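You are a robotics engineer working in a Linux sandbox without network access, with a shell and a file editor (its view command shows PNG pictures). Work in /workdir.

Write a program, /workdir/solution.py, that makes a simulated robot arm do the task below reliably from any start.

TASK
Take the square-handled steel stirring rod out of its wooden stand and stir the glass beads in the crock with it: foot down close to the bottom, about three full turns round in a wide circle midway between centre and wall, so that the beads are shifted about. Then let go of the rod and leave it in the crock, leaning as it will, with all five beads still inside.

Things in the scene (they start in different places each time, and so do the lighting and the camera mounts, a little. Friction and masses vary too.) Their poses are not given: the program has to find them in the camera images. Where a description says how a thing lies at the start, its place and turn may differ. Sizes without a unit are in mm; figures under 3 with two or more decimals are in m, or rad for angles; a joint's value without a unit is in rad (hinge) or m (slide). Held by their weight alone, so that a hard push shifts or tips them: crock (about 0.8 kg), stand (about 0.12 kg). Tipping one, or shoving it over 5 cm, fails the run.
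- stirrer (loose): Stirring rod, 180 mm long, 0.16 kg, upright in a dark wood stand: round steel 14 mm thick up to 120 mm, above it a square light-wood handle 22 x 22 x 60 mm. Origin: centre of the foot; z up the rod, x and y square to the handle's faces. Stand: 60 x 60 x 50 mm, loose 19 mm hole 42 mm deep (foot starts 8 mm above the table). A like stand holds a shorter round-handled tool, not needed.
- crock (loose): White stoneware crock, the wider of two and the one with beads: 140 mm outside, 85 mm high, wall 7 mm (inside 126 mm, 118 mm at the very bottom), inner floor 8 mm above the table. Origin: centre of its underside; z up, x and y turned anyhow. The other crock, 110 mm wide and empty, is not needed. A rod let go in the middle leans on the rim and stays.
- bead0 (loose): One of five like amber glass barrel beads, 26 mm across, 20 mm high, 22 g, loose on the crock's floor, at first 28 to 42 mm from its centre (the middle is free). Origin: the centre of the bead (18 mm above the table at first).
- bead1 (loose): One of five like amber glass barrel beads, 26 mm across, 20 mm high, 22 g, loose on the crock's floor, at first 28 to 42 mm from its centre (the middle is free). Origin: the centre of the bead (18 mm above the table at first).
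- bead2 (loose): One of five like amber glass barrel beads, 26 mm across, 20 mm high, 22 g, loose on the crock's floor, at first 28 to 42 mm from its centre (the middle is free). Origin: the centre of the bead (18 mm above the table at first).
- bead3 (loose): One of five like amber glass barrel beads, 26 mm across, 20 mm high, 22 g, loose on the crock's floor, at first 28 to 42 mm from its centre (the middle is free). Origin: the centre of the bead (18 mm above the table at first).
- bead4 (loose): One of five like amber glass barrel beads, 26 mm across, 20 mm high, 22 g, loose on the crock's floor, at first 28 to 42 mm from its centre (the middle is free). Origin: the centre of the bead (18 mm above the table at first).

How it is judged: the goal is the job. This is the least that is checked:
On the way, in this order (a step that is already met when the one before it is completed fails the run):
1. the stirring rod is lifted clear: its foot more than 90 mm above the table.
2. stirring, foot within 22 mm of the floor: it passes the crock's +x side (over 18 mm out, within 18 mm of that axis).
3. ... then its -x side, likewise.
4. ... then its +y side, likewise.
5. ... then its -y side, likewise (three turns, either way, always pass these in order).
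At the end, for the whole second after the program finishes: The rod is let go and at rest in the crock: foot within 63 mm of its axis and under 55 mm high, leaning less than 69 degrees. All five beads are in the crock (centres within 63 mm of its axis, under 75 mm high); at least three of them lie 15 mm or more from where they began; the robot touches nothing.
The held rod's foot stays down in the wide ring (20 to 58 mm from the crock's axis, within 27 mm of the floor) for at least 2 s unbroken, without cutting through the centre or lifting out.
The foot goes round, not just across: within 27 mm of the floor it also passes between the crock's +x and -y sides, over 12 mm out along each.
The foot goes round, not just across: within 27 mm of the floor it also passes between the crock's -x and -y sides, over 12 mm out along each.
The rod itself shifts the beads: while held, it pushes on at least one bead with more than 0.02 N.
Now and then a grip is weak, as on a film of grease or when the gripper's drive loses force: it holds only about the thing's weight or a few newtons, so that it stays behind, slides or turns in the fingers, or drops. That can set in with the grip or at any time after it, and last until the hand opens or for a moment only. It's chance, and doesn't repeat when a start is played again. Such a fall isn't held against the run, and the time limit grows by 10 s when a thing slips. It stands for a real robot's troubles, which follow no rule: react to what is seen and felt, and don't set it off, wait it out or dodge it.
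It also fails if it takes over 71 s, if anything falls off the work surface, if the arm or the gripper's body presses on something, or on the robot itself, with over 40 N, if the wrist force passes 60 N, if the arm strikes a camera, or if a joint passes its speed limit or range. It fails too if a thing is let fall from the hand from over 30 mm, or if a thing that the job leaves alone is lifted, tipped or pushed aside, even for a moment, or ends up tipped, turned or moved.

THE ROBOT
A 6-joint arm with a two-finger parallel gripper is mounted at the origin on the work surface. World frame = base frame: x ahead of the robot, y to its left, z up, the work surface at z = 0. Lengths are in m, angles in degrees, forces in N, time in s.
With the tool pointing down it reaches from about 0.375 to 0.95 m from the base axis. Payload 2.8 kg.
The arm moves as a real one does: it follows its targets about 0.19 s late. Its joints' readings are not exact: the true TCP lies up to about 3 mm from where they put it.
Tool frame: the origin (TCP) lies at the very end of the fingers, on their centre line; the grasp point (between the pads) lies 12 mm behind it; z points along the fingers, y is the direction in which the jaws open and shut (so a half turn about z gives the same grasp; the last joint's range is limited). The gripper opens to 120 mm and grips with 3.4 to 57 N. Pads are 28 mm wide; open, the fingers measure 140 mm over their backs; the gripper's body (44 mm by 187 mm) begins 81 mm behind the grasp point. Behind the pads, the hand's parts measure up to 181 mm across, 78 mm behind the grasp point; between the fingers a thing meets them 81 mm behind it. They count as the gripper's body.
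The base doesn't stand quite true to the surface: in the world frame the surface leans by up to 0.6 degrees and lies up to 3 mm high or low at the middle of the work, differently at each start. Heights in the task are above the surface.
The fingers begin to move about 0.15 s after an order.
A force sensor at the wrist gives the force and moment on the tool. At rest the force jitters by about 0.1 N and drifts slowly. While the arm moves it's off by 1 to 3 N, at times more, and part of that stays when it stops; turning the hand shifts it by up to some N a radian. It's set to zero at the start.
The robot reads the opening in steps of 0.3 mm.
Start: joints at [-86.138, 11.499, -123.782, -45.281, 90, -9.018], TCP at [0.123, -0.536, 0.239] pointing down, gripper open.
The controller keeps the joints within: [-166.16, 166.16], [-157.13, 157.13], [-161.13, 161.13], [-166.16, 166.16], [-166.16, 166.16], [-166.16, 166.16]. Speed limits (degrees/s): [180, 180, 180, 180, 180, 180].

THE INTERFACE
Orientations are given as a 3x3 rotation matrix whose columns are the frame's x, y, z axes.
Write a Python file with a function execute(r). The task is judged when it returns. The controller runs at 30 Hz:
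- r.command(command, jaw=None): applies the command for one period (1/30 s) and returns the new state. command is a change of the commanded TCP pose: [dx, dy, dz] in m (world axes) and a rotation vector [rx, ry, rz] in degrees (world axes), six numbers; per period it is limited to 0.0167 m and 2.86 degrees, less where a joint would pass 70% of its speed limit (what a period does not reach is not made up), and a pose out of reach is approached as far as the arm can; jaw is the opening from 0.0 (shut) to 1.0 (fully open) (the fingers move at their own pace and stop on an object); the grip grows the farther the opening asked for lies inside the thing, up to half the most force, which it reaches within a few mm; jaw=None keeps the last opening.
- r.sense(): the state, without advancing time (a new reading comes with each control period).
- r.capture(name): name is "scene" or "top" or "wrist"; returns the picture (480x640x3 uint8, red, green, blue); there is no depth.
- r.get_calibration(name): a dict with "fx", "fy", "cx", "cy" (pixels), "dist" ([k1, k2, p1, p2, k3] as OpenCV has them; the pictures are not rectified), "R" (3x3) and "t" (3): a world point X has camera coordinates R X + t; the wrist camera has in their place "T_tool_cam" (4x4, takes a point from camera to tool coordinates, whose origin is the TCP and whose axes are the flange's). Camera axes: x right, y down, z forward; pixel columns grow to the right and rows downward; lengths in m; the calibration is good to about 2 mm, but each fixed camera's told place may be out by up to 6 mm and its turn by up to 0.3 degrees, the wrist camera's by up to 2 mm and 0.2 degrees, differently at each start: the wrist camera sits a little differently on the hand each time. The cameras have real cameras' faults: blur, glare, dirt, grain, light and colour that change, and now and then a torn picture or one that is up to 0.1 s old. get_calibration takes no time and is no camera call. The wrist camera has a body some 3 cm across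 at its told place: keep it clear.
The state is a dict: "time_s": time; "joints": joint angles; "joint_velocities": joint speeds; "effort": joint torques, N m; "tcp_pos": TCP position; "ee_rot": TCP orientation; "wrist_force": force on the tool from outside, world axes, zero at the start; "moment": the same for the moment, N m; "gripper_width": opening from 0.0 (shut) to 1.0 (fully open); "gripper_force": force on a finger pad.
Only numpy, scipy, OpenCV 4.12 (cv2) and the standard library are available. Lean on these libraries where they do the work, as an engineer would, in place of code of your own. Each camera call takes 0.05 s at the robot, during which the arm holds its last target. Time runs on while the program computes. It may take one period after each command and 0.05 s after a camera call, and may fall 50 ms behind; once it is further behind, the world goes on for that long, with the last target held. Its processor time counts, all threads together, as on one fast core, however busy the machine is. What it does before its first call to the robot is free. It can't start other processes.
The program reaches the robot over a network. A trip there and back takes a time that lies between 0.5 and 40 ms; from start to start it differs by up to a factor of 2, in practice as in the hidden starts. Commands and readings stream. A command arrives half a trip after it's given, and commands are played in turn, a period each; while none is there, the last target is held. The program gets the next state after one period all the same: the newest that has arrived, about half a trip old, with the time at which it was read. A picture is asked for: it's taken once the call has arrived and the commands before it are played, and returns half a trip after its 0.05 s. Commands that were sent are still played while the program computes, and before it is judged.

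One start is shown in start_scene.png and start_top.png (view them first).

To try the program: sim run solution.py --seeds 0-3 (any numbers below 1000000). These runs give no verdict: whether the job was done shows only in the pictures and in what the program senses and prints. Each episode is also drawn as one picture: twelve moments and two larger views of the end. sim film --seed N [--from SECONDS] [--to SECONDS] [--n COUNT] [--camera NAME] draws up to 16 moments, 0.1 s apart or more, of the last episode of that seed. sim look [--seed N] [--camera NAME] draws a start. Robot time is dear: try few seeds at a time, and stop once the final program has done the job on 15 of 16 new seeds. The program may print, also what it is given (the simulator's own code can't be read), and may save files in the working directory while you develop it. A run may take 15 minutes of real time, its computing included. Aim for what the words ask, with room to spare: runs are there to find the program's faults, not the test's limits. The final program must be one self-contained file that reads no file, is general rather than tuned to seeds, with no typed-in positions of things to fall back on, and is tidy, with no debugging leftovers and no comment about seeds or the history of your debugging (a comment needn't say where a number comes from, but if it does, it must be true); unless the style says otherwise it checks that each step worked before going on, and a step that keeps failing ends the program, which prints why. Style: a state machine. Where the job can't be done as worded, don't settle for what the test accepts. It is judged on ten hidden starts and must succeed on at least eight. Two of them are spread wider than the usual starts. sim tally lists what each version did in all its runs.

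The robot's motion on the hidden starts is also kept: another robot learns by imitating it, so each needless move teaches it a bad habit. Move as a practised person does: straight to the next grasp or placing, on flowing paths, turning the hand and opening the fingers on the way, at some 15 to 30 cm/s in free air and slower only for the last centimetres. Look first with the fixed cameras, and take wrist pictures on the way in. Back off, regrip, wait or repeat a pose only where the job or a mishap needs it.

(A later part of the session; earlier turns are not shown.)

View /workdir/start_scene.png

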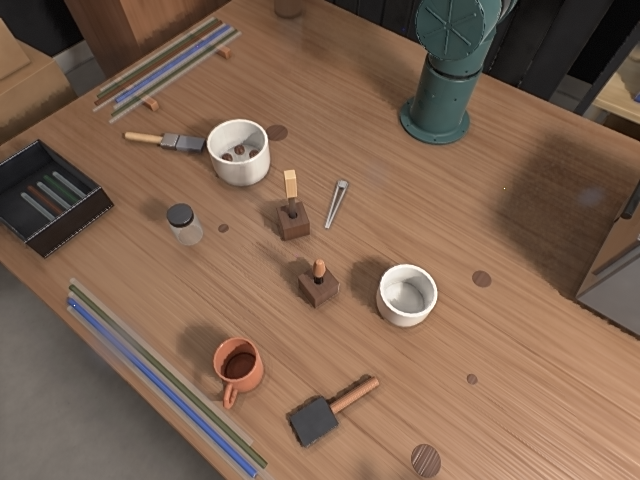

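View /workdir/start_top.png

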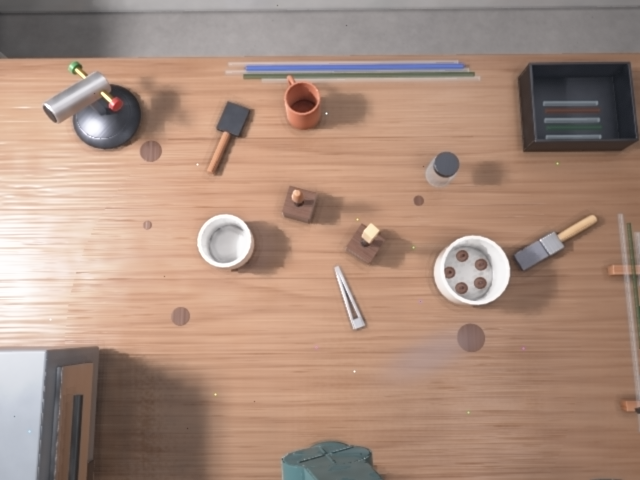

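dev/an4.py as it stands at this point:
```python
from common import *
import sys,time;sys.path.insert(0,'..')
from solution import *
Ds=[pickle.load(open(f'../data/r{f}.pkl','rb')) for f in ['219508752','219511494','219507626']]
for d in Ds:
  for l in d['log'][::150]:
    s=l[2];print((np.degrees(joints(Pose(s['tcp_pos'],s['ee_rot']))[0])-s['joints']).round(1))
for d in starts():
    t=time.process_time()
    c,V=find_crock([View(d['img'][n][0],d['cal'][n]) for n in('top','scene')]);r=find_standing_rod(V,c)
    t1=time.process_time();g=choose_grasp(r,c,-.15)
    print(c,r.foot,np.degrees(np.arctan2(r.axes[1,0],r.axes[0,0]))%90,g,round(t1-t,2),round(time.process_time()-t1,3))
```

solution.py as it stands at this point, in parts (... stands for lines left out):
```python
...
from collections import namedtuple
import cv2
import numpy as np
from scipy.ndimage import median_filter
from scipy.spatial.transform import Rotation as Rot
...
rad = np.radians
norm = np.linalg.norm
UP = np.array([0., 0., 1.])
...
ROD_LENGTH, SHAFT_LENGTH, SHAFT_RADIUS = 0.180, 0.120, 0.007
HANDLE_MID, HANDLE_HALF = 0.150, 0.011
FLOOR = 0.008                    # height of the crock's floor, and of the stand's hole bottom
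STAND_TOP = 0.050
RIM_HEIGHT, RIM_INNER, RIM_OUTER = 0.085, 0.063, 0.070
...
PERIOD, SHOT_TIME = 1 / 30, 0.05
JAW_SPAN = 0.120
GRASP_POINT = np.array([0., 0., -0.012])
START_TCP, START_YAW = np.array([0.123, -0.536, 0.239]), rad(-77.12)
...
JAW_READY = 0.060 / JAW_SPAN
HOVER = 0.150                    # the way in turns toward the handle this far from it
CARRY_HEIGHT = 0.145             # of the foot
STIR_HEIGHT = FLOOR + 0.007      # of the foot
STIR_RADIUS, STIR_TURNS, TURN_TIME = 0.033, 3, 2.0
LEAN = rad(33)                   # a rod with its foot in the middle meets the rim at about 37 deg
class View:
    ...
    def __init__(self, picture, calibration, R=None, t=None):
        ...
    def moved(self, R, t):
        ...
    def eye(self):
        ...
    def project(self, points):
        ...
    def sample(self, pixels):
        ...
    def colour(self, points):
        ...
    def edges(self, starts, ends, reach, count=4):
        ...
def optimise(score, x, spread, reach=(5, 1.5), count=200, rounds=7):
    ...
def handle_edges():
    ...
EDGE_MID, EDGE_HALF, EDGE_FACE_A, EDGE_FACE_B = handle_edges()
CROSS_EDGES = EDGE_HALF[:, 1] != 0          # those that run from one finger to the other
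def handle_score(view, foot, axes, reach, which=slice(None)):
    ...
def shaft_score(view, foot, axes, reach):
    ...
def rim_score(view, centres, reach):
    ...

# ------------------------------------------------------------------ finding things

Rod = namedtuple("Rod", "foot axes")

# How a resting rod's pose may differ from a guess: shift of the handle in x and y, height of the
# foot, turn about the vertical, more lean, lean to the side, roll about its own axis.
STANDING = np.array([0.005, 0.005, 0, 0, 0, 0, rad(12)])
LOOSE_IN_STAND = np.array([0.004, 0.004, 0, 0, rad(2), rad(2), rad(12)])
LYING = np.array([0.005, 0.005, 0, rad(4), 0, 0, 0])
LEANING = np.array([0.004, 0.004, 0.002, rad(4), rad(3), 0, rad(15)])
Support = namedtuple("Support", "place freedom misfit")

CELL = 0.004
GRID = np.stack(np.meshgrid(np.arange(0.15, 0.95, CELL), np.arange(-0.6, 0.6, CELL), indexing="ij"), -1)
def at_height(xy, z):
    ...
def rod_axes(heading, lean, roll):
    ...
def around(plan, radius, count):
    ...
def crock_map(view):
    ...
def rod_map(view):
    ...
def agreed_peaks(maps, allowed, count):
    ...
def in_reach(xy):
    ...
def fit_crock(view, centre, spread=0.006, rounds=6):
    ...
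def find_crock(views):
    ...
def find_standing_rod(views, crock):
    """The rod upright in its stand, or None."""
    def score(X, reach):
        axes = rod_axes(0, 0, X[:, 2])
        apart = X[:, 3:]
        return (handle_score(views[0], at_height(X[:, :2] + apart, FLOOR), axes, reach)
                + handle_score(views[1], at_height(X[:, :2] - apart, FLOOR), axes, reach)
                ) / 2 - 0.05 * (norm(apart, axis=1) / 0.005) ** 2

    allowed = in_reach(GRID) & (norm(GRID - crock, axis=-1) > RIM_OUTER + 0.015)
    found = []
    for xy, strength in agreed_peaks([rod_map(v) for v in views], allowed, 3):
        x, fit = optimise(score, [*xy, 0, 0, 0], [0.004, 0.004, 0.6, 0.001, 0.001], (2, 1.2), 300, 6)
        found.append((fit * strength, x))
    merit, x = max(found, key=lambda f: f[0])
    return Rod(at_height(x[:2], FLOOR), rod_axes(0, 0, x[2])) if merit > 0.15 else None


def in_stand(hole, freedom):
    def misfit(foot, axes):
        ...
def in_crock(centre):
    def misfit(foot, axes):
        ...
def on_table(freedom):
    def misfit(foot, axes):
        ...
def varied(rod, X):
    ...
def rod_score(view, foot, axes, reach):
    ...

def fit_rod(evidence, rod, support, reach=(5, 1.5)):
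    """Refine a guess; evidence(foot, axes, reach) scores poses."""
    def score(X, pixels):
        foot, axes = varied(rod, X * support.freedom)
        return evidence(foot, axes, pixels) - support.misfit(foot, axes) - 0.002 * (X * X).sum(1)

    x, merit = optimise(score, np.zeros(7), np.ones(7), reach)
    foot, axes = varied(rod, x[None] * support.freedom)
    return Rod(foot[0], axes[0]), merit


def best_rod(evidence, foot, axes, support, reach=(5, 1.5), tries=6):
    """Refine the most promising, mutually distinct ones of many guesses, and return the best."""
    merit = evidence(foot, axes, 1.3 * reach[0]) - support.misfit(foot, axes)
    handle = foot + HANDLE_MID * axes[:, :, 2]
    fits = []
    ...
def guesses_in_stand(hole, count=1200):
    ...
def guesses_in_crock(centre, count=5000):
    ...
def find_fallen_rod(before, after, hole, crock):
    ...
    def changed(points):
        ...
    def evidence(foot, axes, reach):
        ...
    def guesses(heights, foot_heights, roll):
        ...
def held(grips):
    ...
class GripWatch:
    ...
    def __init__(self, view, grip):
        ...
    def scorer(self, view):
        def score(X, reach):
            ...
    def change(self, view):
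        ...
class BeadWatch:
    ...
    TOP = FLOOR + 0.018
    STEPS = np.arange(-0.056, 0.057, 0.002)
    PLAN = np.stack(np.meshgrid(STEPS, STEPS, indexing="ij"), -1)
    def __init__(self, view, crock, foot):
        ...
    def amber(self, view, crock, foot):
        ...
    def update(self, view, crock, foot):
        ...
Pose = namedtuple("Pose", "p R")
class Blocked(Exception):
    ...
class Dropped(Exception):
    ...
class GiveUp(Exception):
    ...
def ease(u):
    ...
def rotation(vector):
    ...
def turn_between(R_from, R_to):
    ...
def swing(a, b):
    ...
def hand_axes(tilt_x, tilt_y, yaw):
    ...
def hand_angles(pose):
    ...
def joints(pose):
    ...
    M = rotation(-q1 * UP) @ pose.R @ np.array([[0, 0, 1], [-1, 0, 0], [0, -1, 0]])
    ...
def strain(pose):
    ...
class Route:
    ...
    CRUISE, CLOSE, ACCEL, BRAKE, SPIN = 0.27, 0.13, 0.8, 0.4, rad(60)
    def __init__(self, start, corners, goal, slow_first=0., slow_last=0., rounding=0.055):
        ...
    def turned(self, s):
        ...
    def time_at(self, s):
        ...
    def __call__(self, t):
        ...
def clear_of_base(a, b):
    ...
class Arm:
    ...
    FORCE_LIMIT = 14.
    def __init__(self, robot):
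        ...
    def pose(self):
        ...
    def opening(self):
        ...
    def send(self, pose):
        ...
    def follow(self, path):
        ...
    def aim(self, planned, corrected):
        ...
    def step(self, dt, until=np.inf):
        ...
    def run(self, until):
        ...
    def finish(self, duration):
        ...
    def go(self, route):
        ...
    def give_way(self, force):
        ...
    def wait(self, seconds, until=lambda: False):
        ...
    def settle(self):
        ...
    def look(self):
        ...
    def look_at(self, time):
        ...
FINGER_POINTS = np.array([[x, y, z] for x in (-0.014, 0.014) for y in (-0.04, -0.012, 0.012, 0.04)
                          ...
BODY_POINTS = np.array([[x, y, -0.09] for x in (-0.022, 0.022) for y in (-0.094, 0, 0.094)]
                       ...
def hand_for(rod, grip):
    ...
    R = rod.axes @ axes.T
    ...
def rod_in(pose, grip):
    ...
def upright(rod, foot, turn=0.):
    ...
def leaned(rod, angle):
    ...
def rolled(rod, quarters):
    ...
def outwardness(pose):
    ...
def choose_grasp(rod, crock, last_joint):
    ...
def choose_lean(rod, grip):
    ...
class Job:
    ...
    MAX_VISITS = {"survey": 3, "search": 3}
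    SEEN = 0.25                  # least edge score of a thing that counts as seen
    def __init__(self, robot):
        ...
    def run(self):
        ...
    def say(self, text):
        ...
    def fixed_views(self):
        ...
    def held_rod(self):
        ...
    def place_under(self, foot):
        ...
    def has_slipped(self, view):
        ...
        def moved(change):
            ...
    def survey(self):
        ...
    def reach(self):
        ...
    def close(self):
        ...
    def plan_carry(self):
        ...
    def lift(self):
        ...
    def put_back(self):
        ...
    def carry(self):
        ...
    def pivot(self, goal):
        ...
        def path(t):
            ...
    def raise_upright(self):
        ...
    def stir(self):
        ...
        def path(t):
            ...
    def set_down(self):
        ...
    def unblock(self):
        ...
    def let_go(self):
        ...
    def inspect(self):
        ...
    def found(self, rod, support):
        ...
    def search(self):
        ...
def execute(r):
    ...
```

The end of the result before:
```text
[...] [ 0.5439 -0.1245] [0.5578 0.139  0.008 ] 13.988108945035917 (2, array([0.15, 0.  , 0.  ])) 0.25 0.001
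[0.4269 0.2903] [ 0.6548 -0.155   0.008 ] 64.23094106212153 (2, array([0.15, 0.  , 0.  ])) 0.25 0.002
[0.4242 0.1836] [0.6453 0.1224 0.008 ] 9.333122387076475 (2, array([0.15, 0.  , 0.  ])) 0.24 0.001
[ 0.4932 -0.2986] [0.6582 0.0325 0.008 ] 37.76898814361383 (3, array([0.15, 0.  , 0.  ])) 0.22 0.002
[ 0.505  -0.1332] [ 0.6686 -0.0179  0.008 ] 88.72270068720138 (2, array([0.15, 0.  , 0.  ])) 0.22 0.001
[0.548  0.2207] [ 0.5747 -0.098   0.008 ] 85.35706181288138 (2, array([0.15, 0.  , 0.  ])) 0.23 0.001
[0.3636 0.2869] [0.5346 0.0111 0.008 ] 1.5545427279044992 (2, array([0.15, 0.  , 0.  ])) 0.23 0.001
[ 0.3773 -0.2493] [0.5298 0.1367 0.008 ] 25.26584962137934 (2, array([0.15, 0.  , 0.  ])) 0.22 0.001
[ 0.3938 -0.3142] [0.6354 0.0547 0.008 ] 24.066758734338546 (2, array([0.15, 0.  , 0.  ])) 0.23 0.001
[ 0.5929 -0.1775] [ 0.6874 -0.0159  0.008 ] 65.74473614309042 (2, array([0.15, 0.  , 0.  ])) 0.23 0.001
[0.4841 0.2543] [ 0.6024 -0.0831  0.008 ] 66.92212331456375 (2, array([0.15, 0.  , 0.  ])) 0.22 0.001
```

```bash
cd /workdir; python3 - <<'E'
s=open('solution.py').read()
s=s.replace('''        x, fit = optimise(score, [*xy, 0, 0, 0], [0.004, 0.004, 0.6, 0.001, 0.001], (2, 1.2), 300, 6)
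        found.append((fit * strength, x))
    merit, x = max(found, key=lambda f: f[0])
    return Rod(at_height(x[:2], FLOOR), rod_axes(0, 0, x[2])) if merit > 0.15 else None
''','''        x, fit = optimise(score, [*xy, 0, 0, 0], [0.004, 0.004, 0.6, 0.001, 0.001], (2, 1.2), 200, 5)
        found.append((fit * strength, x))
    merit, x = max(found, key=lambda f: f[0])
    if merit < 0.15:
        return None
    fits = [optimise(score, [*x[:2], turn, *x[3:]], [0.002, 0.002, 0.12, 0.0012, 0.0012], (1.5, 1.2), 150, 5)
            for turn in x[2] + np.arange(4) * np.pi / 8]
    x = max(fits, key=lambda fit: fit[1])[0]
    return Rod(at_height(x[:2], FLOOR), rod_axes(0, 0, x[2]))
''')
s=s.replace('''    x, merit = optimise(score, np.zeros(7), np.ones(7), reach)
    foot, axes = varied(rod, x[None] * support.freedom)
''','''    x, merit = optimise(score, np.zeros(7), np.ones(7), reach)
    x *= support.freedom
    x[6] = (x[6] + np.pi / 4) % (np.pi / 2) - np.pi / 4
    foot, axes = varied(rod, x[None])
''').replace("0, 0, 0, 0, rad(12)])","0, 0, 0, 0, rad(20)])").replace("rad(2), rad(2), rad(12)]","rad(2), rad(2), rad(20)]")
open('solution.py','w').write(s)
E
cd dev; OMP_NUM_THREADS=1 python3 an4.py | tail -16
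cat > mk.sh <<'E'
#!/bin/bash
cd /workdir; cat solution.py ${1:+dev/$1} dev/rec.py > dev/t.py
E
chmod +x mk.sh; ./mk.sh; cd ..; sim run dev/t.py --seeds 0-3
```

```text
[0.4603 0.2477] [0.6159 0.1968 0.008 ] 80.96787993084675 (2, array([0.15, 0.  , 0.  ])) 0.58 0.001
[ 0.4127 -0.3384] [0.7026 0.1463 0.008 ] 16.258603605430554 (2, array([0.15, 0.  , 0.  ])) 0.32 0.001
[0.4778 0.2348] [ 0.6686 -0.0151  0.008 ] 43.96377100381392 (1, array([0.15, 0.  , 0.  ])) 0.24 0.001
[ 0.4158 -0.2055] [ 0.6404 -0.0906  0.008 ] 19.293551445077195 (2, array([0.15, 0.  , 0.  ])) 0.24 0.001
[0.4976 0.1294] [ 0.6916 -0.0605  0.008 ] 25.099672124473262 (2, array([0.15, 0.  , 0.  ])) 0.24 0.001
[ 0.5439 -0.1245] [0.5578 0.139  0.008 ] 14.583107411697913 (2, array([0.15, 0.  , 0.  ])) 0.25 0.001
[0.4269 0.2903] [ 0.6548 -0.155   0.008 ] 63.793859077640676 (2, array([0.15, 0.  , 0.  ])) 0.25 0.001
[0.4242 0.1836] [0.6453 0.1224 0.008 ] 9.408317733914828 (2, array([0.15, 0.  , 0.  ])) 0.25 0.001
[ 0.4932 -0.2986] [0.6585 0.0326 0.008 ] 54.86783594068056 (2, array([0.15, 0.  , 0.  ])) 0.26 0.001
[ 0.505  -0.1332] [ 0.6688 -0.0179  0.008 ] 89.62139047943768 (2, array([0.15, 0.  , 0.  ])) 0.26 0.001
[0.548  0.2207] [ 0.5748 -0.0983  0.008 ] 49.24723038657524 (1, array([0.15, 0.  , 0.  ])) 0.25 0.001
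[0.3636 0.2869] [0.5347 0.011  0.008 ] 38.240810437368886 (2, array([0.15, 0.  , 0.  ])) 0.25 0.001
[ 0.3773 -0.2493] [0.5299 0.1366 0.008 ] 25.41027999442727 (2, array([0.15, 0.  , 0.  ])) 0.27 0.002
[ 0.3938 -0.3142] [0.6354 0.0547 0.008 ] 23.86843187333045 (2, array([0.15, 0.  , 0.  ])) 0.26 0.001
[ 0.5929 -0.1775] [ 0.6883 -0.0144  0.008 ] 64.66107443005075 (2, array([0.15, 0.  , 0.  ])) 0.26 0.001
[0.4841 0.2543] [ 0.6024 -0.0831  0.008 ] 67.17456203944673 (2, array([0.15, 0.  , 0.  ])) 0.26 0.001
seed 0: ran (18.93 s, 0.26 s of it while the program computed)
  peaks (forces smoothed over 0.04 s; joint_speed as a share of its limit): {'wrist_N': 3.34, 'joint_speed': 0.43}
  printed:
      0.0 s  survey
      0.0 s  reach
      4.9 s  close
      5.4 s  lift
      5.8 s  carry
      7.9 s  stir
     15.1 s  4 of 4 beads were seen to leave their places
     15.1 s  set_down
     16.2 s  let_go
     17.2 s  inspect
     17.5 s  the rod rests in or on the crock, leaning 46 deg
     17.5 s  done: the beads are stirred and the rod rests in the crock
    /workdir/data/r220471955.pkl
seed 1: ran (20.54 s, 0.29 s of it while the program computed)
  peaks (forces smoothed over 0.04 s; joint_speed as a share of its limit): {'wrist_N': 4.27, 'joint_speed': 0.34}
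  printed:
      0.0 s  survey
      0.0 s  reach
      4.2 s  close
      4.7 s  lift
      5.1 s  carry
      7.5 s  stir
     14.1 s  too few beads seen to shift: one more, wider turn
     16.7 s  2 of 4 beads were seen to leave their places
     16.7 s  set_down
     17.8 s  let_go
     18.9 s  inspect
     19.1 s  the rod rests in or on the crock, leaning 19 deg
     19.1 s  done: the beads are stirred and the rod rests in the crock
    /workdir/data/r220479827.pkl
seed 2: ran (52.63 s, 3.53 s of it while the program computed)
  peaks (forces smoothed over 0.04 s; joint_speed as a share of its limit): {'wrist_N': 4.06, 'joint_speed': 0.45}
  printed:
      0.0 s  survey
      0.0 s  reach
      4.5 s  close
      4.9 s  lift
      5.3 s  carry
      8.0 s  stir
     13.1 s  the rod has slid 2 mm and turned -6 deg
     13.1 s  set_down
     14.3 s  let_go
     15.4 s  inspect
     15.7 s  the rod rests in or on the crock, leaning 20 deg
     15.7 s  reach
     17.4 s  the handle isn't where it was expected
     17.4 s  search
     22.1 s  the rod rests in or on the crock, leaning 31 deg
     22.1 s  reach
     27.9 s  the handle isn't where it was expected
     27.9 s  search
     32.5 s  the rod rests in or on the crock, leaning 28 deg
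     32.5 s  reach
     39.2 s  close
     39.7 s  the fingers missed the handle
     39.7 s  let_go
     40.8 s  inspect
     41.1 s  the rod rests in or on the crock, leaning 47 deg
     41.1 s  reach
     42.6 s  close
     43.1 s  raise_upright
     44.5 s  stir
     48.8 s  3 of 3 beads were seen to leave their places
     48.8 s  set_down
     49.8 s  let_go
     50.9 s  inspect
     51.2 s  the rod rests in or on the crock, leaning 48 deg
     51.2 s  done: the beads are stirred and the rod rests in the crock
    /workdir/data/r220569987.pkl
seed 3: ran (20.68 s, 0.38 s of it while the program computed)
  peaks (forces smoothed over 0.04 s; joint_speed as a share of its limit): {'wrist_N': 3.32, 'joint_speed': 0.32}
  printed:
      0.0 s  survey
      0.0 s  reach
      5.0 s  close
      5.4 s  lift
      5.8 s  carry
      9.4 s  stir
     16.8 s  4 of 4 beads were seen to leave their places
     16.8 s  set_down
     17.9 s  let_go
     18.9 s  inspect
     19.2 s  the rod rests in or on the crock, leaning 34 deg
     19.2 s  done: the beads are stirred and the rod rests in the crock
    /workdir/data/r220477910.pkl
seed 0 drawn, picture: /workdir/pics/film_23_0.png
seed 1 drawn, picture: /workdir/pics/film_23_1.png
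seed 2 drawn, picture: /workdir/pics/film_23_2.png
seed 3 drawn, picture: /workdir/pics/film_23_3.png
4 run
```

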